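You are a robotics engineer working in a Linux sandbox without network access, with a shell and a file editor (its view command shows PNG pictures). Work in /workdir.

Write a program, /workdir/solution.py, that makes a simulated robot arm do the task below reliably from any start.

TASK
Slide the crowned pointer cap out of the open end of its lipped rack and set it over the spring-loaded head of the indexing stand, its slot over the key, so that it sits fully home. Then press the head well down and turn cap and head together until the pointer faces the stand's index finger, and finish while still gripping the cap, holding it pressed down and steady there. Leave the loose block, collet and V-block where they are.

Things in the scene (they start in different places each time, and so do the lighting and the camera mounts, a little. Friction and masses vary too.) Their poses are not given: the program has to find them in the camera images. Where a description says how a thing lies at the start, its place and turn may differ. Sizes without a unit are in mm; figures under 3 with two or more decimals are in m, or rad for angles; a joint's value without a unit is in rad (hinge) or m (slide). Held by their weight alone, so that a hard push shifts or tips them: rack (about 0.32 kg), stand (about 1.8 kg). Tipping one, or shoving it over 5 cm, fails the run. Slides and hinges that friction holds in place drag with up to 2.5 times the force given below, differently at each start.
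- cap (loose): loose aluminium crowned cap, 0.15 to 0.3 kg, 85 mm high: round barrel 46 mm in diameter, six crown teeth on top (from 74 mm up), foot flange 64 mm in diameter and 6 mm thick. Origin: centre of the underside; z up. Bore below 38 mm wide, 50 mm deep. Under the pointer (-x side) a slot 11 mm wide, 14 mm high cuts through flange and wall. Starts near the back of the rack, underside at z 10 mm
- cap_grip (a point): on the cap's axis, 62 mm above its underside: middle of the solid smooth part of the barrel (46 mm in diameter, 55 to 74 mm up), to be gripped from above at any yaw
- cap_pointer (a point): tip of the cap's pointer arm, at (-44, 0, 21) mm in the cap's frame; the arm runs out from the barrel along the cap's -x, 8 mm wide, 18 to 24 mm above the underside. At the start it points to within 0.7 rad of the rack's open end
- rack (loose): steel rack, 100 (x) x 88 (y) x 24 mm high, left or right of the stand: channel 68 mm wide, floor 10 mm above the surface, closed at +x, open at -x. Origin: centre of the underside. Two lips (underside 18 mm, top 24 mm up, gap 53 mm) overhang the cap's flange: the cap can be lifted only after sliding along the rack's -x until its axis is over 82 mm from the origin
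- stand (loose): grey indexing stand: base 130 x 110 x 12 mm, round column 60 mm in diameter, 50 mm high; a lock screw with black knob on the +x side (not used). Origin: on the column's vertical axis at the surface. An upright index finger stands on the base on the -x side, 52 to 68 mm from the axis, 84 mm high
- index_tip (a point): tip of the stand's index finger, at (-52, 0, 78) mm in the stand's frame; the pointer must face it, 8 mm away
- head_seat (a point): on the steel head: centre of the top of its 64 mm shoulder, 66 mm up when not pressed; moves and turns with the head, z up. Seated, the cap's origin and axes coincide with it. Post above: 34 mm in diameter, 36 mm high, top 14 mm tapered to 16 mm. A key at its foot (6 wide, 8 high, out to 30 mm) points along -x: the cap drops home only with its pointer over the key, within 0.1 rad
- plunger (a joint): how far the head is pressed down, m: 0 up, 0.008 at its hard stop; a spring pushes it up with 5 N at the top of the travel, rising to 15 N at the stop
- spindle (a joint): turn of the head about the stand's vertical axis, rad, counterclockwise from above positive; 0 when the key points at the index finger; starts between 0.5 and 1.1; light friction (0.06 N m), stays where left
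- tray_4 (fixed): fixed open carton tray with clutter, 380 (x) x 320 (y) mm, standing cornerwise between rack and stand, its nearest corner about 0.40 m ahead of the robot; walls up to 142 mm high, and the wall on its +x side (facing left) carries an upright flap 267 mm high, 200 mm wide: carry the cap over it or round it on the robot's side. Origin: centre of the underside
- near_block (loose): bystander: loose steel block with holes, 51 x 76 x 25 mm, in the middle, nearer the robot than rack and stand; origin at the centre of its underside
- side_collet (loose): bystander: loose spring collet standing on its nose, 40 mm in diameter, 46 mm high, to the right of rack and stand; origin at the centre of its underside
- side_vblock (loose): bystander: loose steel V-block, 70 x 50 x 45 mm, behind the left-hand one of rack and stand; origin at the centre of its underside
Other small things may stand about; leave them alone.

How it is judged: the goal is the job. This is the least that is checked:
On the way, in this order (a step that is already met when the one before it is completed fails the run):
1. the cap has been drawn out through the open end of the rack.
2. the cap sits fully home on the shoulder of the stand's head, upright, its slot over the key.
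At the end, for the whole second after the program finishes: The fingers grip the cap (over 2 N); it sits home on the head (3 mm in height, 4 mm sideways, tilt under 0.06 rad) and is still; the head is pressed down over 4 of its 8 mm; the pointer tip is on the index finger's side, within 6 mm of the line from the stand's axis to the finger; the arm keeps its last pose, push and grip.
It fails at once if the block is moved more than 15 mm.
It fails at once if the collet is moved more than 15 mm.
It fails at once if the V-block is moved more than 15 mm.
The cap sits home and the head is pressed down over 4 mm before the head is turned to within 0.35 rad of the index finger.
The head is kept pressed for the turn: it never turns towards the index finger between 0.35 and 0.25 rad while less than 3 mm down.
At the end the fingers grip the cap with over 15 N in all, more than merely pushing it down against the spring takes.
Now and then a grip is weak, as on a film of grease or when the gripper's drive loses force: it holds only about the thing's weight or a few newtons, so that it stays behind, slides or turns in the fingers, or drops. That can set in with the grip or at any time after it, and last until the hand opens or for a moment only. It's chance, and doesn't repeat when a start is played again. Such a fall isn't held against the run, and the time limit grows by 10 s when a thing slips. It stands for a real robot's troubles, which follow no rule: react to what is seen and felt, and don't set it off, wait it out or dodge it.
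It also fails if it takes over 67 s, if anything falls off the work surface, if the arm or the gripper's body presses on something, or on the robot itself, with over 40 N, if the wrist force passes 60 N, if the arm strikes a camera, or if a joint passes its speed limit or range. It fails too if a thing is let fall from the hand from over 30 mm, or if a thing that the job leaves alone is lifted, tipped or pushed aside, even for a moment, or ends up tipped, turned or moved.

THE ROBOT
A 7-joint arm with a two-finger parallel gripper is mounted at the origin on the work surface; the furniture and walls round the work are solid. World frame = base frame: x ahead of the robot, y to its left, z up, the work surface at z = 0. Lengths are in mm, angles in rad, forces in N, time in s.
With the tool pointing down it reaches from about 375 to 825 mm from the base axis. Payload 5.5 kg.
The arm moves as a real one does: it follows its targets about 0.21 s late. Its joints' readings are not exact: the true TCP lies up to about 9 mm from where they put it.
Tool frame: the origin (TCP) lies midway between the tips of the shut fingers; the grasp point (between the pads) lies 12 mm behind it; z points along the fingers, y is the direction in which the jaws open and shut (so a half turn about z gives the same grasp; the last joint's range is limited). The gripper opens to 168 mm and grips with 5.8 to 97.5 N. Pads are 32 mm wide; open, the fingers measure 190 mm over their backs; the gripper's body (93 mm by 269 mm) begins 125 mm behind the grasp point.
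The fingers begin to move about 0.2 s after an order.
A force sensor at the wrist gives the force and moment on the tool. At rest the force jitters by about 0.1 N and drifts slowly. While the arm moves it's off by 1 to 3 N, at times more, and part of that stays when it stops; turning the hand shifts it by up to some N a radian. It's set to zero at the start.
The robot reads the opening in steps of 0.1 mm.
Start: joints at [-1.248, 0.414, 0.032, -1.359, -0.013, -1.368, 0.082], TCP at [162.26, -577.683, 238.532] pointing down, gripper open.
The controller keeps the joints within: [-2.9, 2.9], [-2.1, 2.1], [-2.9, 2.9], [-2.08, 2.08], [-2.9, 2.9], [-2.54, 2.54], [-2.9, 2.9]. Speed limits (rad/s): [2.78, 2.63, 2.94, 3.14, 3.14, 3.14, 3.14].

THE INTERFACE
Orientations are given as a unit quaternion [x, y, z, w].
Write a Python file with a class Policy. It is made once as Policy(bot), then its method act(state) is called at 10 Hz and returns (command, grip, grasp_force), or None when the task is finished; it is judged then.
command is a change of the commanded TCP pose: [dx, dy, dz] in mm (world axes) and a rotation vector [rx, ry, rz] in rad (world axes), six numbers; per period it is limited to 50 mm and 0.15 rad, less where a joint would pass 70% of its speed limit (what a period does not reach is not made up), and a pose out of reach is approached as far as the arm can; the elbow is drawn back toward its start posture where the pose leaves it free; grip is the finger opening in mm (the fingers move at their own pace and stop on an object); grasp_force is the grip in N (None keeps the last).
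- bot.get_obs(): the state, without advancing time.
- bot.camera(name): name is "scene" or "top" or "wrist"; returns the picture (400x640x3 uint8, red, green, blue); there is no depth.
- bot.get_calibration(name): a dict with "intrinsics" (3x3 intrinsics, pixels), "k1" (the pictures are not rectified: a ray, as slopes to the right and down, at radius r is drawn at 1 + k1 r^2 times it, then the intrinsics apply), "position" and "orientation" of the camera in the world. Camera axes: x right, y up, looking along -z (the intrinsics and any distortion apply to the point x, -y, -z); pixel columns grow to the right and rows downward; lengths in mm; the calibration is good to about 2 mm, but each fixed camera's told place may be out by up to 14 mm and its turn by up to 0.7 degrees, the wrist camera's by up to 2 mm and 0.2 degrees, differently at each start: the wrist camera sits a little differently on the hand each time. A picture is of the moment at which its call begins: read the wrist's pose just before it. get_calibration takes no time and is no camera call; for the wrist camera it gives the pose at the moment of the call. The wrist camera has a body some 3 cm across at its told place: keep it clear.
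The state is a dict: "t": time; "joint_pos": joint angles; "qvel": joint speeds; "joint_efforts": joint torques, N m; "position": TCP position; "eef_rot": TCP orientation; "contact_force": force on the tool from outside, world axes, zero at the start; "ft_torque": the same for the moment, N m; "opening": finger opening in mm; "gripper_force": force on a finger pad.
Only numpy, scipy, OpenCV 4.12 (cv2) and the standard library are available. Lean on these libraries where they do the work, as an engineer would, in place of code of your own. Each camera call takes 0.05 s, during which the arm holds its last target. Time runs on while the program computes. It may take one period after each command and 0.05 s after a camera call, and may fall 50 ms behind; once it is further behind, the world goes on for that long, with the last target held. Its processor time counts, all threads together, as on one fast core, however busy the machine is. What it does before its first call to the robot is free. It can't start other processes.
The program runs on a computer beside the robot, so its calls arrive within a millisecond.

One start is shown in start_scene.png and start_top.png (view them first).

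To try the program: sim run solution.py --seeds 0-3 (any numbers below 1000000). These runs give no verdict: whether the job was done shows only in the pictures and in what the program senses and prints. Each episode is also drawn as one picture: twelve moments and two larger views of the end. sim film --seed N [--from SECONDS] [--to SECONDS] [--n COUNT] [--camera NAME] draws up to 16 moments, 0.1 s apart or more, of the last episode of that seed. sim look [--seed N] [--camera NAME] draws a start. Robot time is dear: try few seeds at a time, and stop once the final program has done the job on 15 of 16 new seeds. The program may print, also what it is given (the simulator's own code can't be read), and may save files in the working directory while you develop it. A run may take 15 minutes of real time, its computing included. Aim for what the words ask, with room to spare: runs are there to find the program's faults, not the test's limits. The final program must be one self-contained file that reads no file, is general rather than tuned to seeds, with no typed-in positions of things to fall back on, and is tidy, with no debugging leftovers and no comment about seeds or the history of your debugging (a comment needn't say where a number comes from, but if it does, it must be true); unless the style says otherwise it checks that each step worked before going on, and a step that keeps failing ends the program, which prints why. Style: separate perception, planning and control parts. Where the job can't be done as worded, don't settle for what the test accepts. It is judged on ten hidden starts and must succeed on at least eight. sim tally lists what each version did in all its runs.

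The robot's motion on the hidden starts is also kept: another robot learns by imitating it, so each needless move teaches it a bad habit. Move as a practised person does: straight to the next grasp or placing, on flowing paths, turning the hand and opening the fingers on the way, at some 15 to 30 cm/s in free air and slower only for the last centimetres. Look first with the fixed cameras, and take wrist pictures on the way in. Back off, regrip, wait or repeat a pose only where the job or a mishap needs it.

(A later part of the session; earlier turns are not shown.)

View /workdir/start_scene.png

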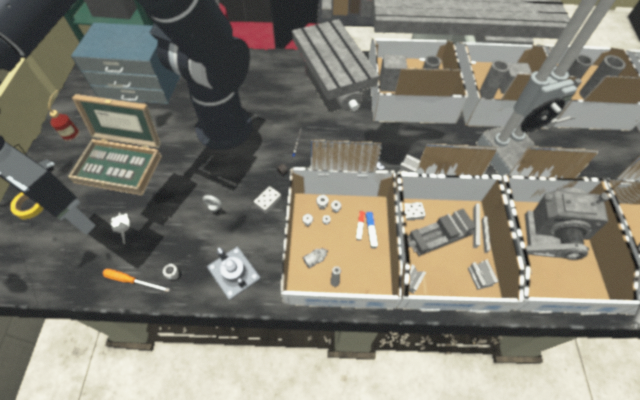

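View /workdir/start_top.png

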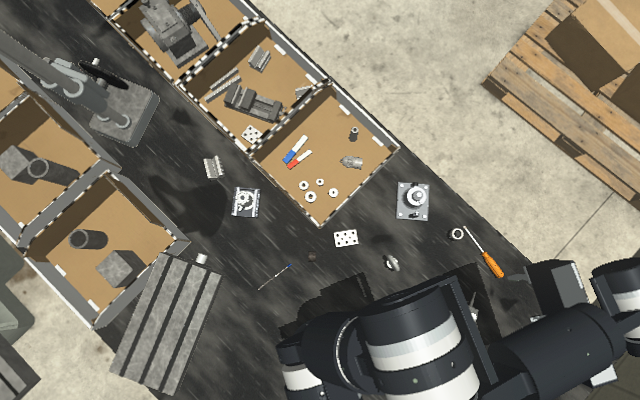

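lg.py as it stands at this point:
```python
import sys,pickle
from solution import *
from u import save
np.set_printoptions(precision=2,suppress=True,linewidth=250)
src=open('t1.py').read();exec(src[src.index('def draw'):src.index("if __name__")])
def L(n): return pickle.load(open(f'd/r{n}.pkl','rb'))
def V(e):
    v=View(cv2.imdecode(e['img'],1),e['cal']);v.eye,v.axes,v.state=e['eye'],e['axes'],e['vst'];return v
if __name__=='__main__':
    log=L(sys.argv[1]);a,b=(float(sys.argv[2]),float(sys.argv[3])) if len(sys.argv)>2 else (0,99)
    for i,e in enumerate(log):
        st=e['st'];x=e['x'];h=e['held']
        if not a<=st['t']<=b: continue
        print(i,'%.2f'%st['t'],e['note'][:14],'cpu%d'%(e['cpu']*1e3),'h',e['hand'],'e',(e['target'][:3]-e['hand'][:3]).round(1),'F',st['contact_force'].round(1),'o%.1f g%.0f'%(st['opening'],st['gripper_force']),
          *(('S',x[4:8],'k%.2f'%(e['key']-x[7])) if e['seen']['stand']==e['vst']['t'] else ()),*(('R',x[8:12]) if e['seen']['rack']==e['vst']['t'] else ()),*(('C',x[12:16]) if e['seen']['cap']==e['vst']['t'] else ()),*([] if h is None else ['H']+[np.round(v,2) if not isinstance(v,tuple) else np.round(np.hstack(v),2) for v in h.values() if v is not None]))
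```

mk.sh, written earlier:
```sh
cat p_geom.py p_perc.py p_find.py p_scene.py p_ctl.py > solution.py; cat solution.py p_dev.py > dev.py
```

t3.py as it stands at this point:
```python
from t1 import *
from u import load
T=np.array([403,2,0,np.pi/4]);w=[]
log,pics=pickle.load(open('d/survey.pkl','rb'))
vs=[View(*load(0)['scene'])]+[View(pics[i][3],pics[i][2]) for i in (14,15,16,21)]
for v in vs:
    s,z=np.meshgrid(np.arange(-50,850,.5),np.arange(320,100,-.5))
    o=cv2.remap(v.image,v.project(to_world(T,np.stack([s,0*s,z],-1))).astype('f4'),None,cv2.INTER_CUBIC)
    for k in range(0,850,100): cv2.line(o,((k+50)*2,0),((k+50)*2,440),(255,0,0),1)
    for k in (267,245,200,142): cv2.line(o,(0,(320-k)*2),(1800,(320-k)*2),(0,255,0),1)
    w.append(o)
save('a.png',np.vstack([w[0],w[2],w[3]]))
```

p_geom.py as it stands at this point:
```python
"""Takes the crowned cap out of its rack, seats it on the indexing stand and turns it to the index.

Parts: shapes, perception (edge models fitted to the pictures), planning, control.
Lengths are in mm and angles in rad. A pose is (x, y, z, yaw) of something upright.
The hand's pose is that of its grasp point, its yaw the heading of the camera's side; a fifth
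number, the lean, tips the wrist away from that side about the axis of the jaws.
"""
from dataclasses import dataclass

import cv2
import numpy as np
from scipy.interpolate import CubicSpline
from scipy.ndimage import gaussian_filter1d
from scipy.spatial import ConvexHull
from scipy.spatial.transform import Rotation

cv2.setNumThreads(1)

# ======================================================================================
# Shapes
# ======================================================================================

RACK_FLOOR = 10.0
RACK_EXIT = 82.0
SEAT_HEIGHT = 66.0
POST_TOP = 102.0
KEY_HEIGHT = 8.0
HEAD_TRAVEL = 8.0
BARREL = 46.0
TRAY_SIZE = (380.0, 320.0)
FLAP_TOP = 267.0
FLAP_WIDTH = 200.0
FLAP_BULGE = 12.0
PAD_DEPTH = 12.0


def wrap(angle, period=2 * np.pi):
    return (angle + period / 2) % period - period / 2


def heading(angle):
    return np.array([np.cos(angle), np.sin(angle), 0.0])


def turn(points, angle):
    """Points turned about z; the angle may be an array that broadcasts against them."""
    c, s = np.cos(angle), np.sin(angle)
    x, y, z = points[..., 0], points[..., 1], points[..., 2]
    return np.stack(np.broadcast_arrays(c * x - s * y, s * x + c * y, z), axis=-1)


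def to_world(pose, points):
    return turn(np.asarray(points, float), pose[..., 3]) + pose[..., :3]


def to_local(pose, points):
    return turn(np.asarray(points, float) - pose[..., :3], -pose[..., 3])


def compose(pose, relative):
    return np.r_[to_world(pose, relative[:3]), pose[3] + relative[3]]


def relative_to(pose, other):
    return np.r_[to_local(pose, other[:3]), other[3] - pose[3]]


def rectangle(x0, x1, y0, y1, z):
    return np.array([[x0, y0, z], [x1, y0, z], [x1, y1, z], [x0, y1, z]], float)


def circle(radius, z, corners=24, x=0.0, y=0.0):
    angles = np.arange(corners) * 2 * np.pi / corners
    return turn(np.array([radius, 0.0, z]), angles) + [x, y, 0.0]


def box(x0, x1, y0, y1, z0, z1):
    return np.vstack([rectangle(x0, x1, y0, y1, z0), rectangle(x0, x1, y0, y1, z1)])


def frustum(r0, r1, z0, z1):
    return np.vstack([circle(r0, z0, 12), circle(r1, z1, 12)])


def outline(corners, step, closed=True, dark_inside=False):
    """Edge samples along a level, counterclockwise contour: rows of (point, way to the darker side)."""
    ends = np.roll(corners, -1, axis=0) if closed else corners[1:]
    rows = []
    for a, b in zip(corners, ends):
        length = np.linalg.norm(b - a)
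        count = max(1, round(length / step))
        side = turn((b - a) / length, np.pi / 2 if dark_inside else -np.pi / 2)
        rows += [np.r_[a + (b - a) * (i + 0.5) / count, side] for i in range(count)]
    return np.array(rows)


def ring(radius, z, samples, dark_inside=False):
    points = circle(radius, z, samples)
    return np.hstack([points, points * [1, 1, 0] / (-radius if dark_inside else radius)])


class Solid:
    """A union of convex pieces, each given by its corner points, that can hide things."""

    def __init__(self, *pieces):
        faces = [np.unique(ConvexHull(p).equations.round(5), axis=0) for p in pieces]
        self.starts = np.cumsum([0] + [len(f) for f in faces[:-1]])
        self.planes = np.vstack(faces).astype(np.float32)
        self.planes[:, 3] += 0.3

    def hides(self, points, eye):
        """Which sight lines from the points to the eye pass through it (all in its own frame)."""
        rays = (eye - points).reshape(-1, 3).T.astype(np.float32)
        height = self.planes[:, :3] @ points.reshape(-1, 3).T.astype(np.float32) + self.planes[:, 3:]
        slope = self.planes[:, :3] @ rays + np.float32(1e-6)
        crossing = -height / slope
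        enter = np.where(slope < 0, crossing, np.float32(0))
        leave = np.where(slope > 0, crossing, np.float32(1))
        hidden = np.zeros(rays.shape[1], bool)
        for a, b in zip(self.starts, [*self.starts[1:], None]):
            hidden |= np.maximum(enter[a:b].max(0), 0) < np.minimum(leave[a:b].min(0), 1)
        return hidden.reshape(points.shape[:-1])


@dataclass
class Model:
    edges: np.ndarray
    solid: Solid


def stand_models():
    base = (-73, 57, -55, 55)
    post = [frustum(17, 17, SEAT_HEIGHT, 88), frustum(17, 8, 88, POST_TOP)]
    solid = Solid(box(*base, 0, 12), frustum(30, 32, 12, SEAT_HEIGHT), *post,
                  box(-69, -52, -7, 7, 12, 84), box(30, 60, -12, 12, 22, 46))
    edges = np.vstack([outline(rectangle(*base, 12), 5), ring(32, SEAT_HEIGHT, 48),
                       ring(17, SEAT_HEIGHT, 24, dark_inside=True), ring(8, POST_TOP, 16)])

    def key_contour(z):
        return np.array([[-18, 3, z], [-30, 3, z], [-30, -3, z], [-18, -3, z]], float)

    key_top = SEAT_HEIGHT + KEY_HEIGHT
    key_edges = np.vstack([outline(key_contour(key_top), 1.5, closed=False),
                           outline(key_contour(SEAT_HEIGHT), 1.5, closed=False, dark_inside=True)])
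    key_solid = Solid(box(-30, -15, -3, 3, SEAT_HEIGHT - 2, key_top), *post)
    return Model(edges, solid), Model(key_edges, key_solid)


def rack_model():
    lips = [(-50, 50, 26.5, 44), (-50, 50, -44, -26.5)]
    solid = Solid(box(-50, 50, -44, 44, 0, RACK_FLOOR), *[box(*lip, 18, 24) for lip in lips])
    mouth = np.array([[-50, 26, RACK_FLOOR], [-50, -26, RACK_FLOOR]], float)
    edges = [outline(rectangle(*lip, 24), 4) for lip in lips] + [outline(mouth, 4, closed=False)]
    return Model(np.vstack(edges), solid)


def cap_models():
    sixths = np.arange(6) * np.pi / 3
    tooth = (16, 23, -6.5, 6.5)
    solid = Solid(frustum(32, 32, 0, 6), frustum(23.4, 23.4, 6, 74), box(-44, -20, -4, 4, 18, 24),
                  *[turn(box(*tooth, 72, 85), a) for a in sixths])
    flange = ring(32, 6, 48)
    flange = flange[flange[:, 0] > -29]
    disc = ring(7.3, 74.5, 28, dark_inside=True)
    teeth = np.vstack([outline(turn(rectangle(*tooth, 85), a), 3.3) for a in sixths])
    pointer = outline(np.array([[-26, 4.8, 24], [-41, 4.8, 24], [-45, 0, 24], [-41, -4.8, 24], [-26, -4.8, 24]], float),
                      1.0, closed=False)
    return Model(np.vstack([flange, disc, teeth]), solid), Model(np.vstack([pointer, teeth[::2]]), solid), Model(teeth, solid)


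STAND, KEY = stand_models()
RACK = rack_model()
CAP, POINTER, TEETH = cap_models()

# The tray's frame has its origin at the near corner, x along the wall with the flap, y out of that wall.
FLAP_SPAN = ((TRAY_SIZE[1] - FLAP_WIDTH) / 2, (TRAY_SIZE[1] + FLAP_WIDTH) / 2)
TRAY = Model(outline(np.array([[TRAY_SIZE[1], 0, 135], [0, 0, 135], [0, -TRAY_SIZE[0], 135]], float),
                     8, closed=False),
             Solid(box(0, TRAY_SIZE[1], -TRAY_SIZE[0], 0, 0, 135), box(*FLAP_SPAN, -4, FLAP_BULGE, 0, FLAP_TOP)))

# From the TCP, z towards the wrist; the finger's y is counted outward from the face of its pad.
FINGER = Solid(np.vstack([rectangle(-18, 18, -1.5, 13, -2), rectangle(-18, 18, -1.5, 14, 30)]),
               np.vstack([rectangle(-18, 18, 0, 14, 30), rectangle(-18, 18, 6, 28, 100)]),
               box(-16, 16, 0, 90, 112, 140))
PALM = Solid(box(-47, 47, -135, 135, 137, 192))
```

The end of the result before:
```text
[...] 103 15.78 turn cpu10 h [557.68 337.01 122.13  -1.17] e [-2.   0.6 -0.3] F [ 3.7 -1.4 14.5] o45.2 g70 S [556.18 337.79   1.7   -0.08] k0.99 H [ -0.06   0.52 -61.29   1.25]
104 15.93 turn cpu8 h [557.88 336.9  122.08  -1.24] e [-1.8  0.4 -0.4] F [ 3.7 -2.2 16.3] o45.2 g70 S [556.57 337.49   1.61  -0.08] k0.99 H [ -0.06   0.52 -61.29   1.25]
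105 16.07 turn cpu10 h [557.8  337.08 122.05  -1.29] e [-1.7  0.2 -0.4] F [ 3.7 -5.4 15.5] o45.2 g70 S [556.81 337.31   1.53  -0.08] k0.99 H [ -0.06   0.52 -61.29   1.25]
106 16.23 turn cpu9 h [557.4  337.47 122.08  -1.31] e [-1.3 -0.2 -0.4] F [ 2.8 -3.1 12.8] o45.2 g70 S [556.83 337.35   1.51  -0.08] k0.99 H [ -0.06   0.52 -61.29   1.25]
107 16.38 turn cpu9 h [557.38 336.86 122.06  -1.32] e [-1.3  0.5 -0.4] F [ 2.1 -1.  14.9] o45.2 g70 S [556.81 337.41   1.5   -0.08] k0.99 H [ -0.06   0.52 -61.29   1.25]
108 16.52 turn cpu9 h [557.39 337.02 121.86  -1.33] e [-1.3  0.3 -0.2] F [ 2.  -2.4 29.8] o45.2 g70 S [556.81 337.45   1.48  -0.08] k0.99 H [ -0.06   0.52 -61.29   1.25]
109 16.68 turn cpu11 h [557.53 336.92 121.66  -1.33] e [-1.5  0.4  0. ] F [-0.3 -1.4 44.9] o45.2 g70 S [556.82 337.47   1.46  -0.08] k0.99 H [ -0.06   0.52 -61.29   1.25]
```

```bash
cd /workdir; cat > fr.py <<'E'
from lg import *
log=L(sys.argv[1]);w=[]
for i in map(int,sys.argv[2].split(',')):
    e=log[i];v=V(e);x=e['x'];h=e['held'];hand=hand_pose(e['vst'])
    C=x[12:16] if h is None else compose(hand,h['pose'])
    v.obstacles=[(TRAY.solid,x[:4]),(STAND.solid,x[4:8]),(RACK.solid,x[8:12]),(CAP.solid,C)]
    r=float(sys.argv[3]) if len(sys.argv)>3 else 90
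    w.append(draw(v,[(RACK,x[8:12]),(CAP,C),(STAND,x[4:8]),(KEY,np.r_[x[4:7],e['key']])] if len(sys.argv)<5 else [],hand[:3]-[0,0,r/3],r,txt='%d %.2f'%(i,e['st']['t'])))
grid(w,4,'a.png')
E
python3 fr.py 33070 17,20,26,30,32,34,36,38,40,60,75,105 100
```

View /workdir/a.png

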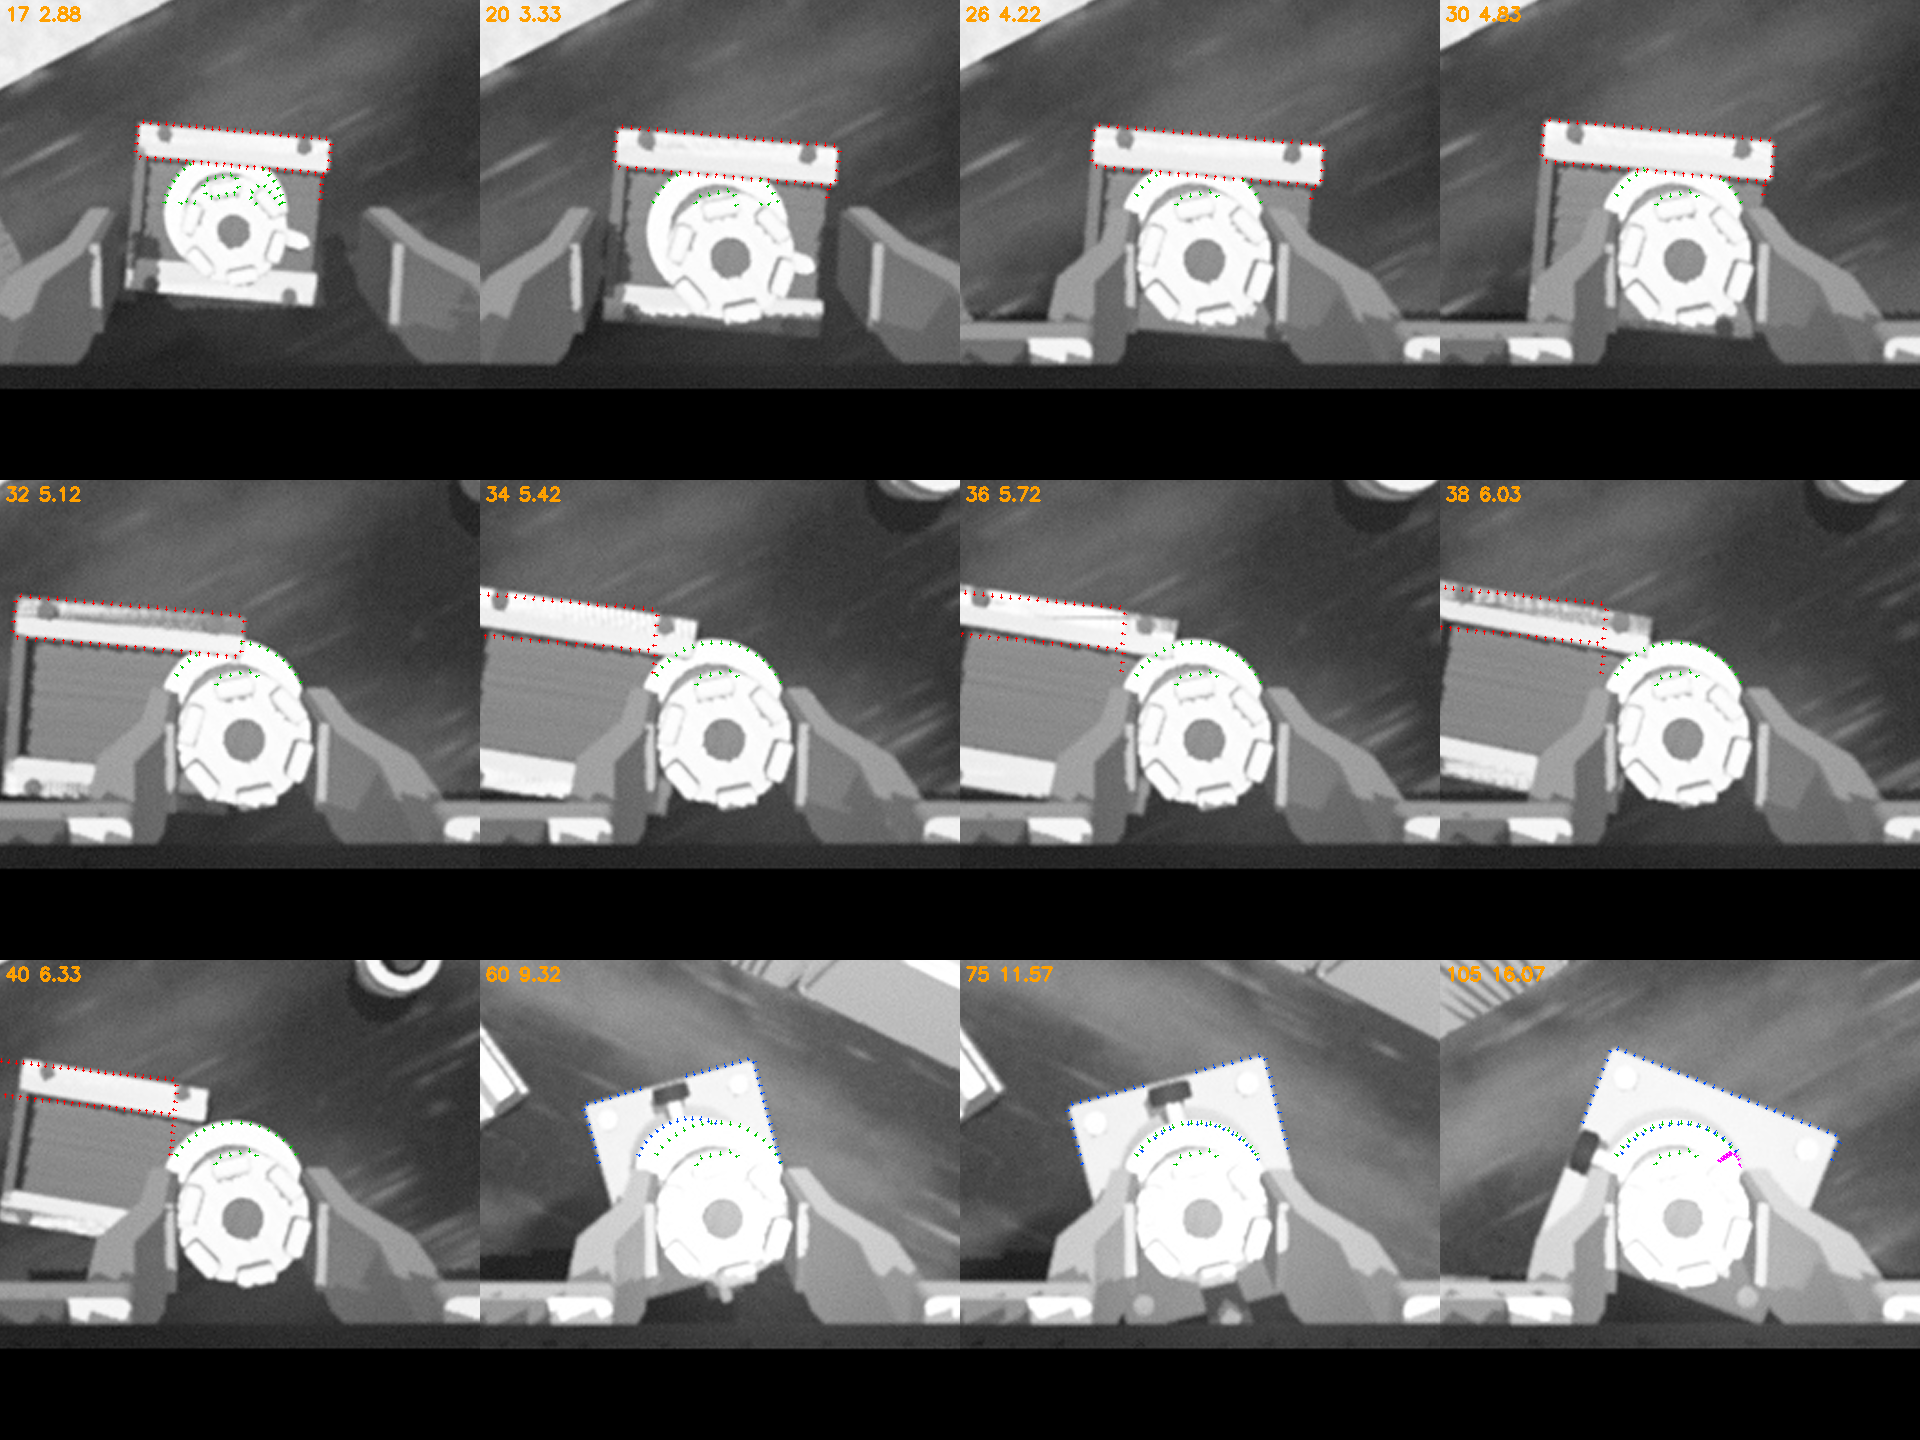

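```bash
cd /workdir; sed -i 's/PALM = Solid(box(-47, 47, -135, 135, 137, 192))/PALM = Solid(box(-47, 21, -135, 135, 137, 160))/' p_geom.py; sh mk.sh
cat > t4.py <<'E'
from lg import *
log,pics=pickle.load(open('d/survey.pkl','rb'));w=[]
for i in (7,8,19,20):
    n,st,c,im=pics[i];v=View(im,c);h=hand_pose(st)
    P=to_world(h,box(-47,47,-135,135,125,180));u=v.project(h[:3]+[0,0,130]);s=.35
    o=cv2.warpAffine(im,np.array([[s,0,u[0]-240*s],[0,s,u[1]-240*s]]),(480,480),flags=cv2.INTER_CUBIC|cv2.WARP_INVERSE_MAP)
    o=(255*(o/255.)**.6).astype('u1')
    q=((v.project(P)-u)/s+240).astype(np.int32);cv2.polylines(o,[q[:4]],True,(255,0,0));cv2.polylines(o,[q[4:]],True,(0,255,0));cv2.circle(o,tuple(((v.project(h[:3])-u)/s+240).astype(int)),3,(255,0,0));w.append(o)
log=L(33070)
for i in (40,60,105,20):
    e=log[i];v=V(e);C=compose(hand_pose(e['vst']),e['held']['pose']) if e['held'] else e['x'][12:]
    f=fit_pose(v,CAP,C,[3,3,3,.1]);print(relative_to(C,f.pose),f.support)
    v.image=(255*(v.image/255.)**3).astype('u1')
    w.append(draw(v,[(CAP,f.pose)],C[:3]+[0,0,70],38))
grid(w,4,'a.png')
E
python3 t4.py
```

View /workdir/a.png

```text
[ 1.69 -0.12  1.31  0.03] 0.6173913043478261
[ 1.42  0.24 -1.27  0.03] 0.4224137931034483
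[ 1.29 -0.06 -1.21  0.03] 0.41739130434782606
[-1.26 -0.27  2.69 -0.02] 0.49612403100775193
```

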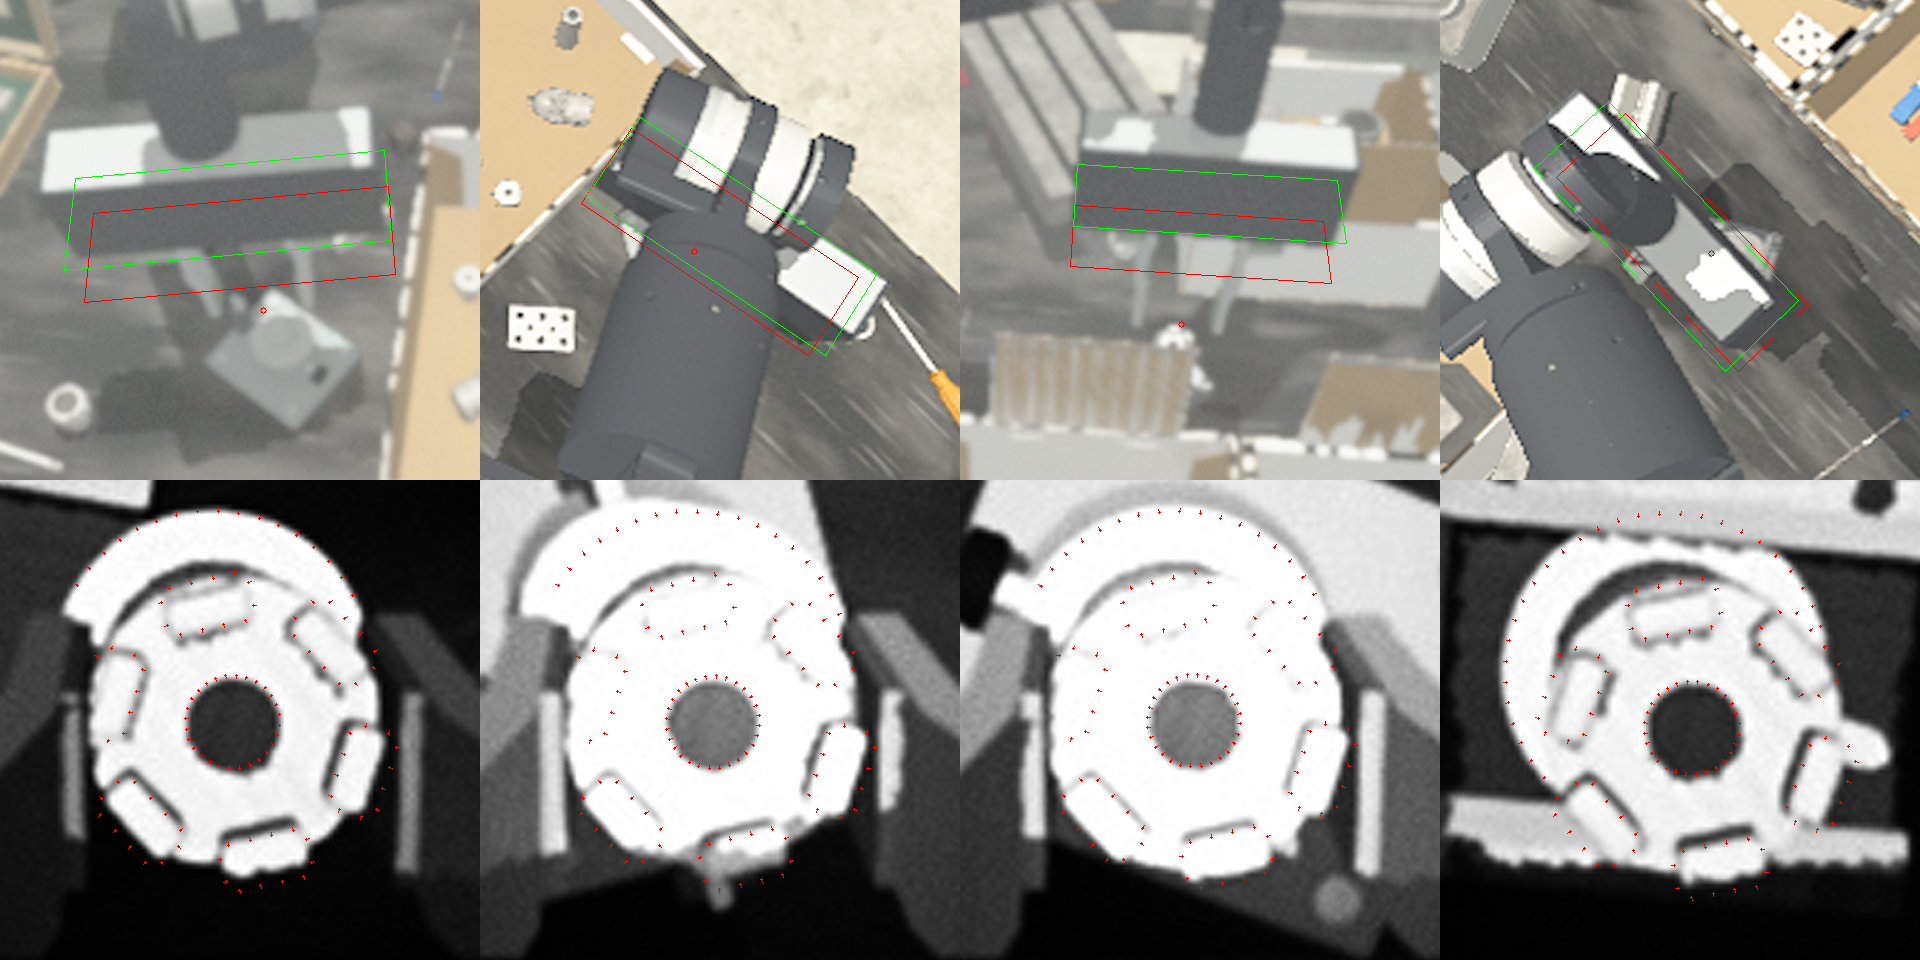

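```bash
cd /workdir; cat > t5.py <<'E'
from lg import *
from scipy.optimize import minimize
log,pics=pickle.load(open('d/survey.pkl','rb'));data=[]
K=np.array([463,319,1.5,-.23]);C=np.array([474,316,11.5,.28])
for i in (10,12,13,14,15,17,18,21,22):
    n,st,c,im=pics[i];v=View(im,c);v.state=st;v.obstacles=[(RACK.solid,K),(TRAY.solid,np.array([403,3,0,np.pi/4]))]
    f=fit_pose(v,RACK,search_shift(v,RACK,K,10,1)[0],[5,5,1,.1]);c=C.copy();c[2]=f.pose[2]+10;data.append((v,search_shift(v,CAP,c,8,.7)[0]))
log=L(33070)
for i in (14,15,16,17,18,19,20,22):
    e=log[i];v=V(e);v.obstacles=[(RACK.solid,e['x'][8:12])];data.append((v,e['x'][12:]))
def mk(p):
    tooth=(p[0],p[1],-p[2],p[2]);sx=np.arange(6)*np.pi/3
    solid=Solid(frustum(32,32,0,6),frustum(23.4,23.4,6,74),*[turn(box(*tooth,72,p[3]),a) for a in sx])
    fl=ring(32,6,48);fl=fl[fl[:,0]>-29]
    t=[]
    for a in sx:
        o=outline(rectangle(0,2,0,4,0),1);o[:,0]=p[0]+o[:,0]/2*(p[1]-p[0]);o[:,1]=(o[:,1]/2-1)*p[2];o[:,2]=p[3];t.append(np.c_[turn(o[:,:3],a),turn(o[:,3:],a)])
    return Model(np.vstack([fl,ring(p[4],p[5],28,True),*t]),solid)
p=np.array([15.5,21.5,6,85,7.3,74.5])
for it in range(4):
    m=mk(p);poses=[fit_pose(v,m,c,[3,3,.3,.05]) for v,c in data];seen=[v.edges(m,f.pose)[3] for (v,c),f in zip(data,poses)]
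    def cost(q):
        m=mk(q);s=0
        for (v,c),f,se in zip(data,poses,seen):
            _,px,nr,_=v.edges(m,f.pose);s+=(v.contrast(px,nr,30)*se).mean()
        return -s
    r=minimize(cost,p,method='Nelder-Mead',options=dict(initial_simplex=np.vstack([p,p+np.eye(6)*.8]),maxfev=150));p=r.x;print(p,r.fun,np.mean([f.support for f in poses]))
E
OMP_NUM_THREADS=1 python3 t5.py
```

```text
[16.44 21.52  5.8  84.07  6.83 75.65] -5.357487678527832 0.5289181417898827
[16.36 21.48  5.79 84.51  6.85 76.11] -5.452310085296631 0.5908452324057913
[16.34 21.44  5.76 84.94  6.8  76.58] -5.461198806762695 0.6007809124093912
[16.27 21.41  5.74 85.39  6.83 77.06] -5.4570841789245605 0.6028183406320702
```

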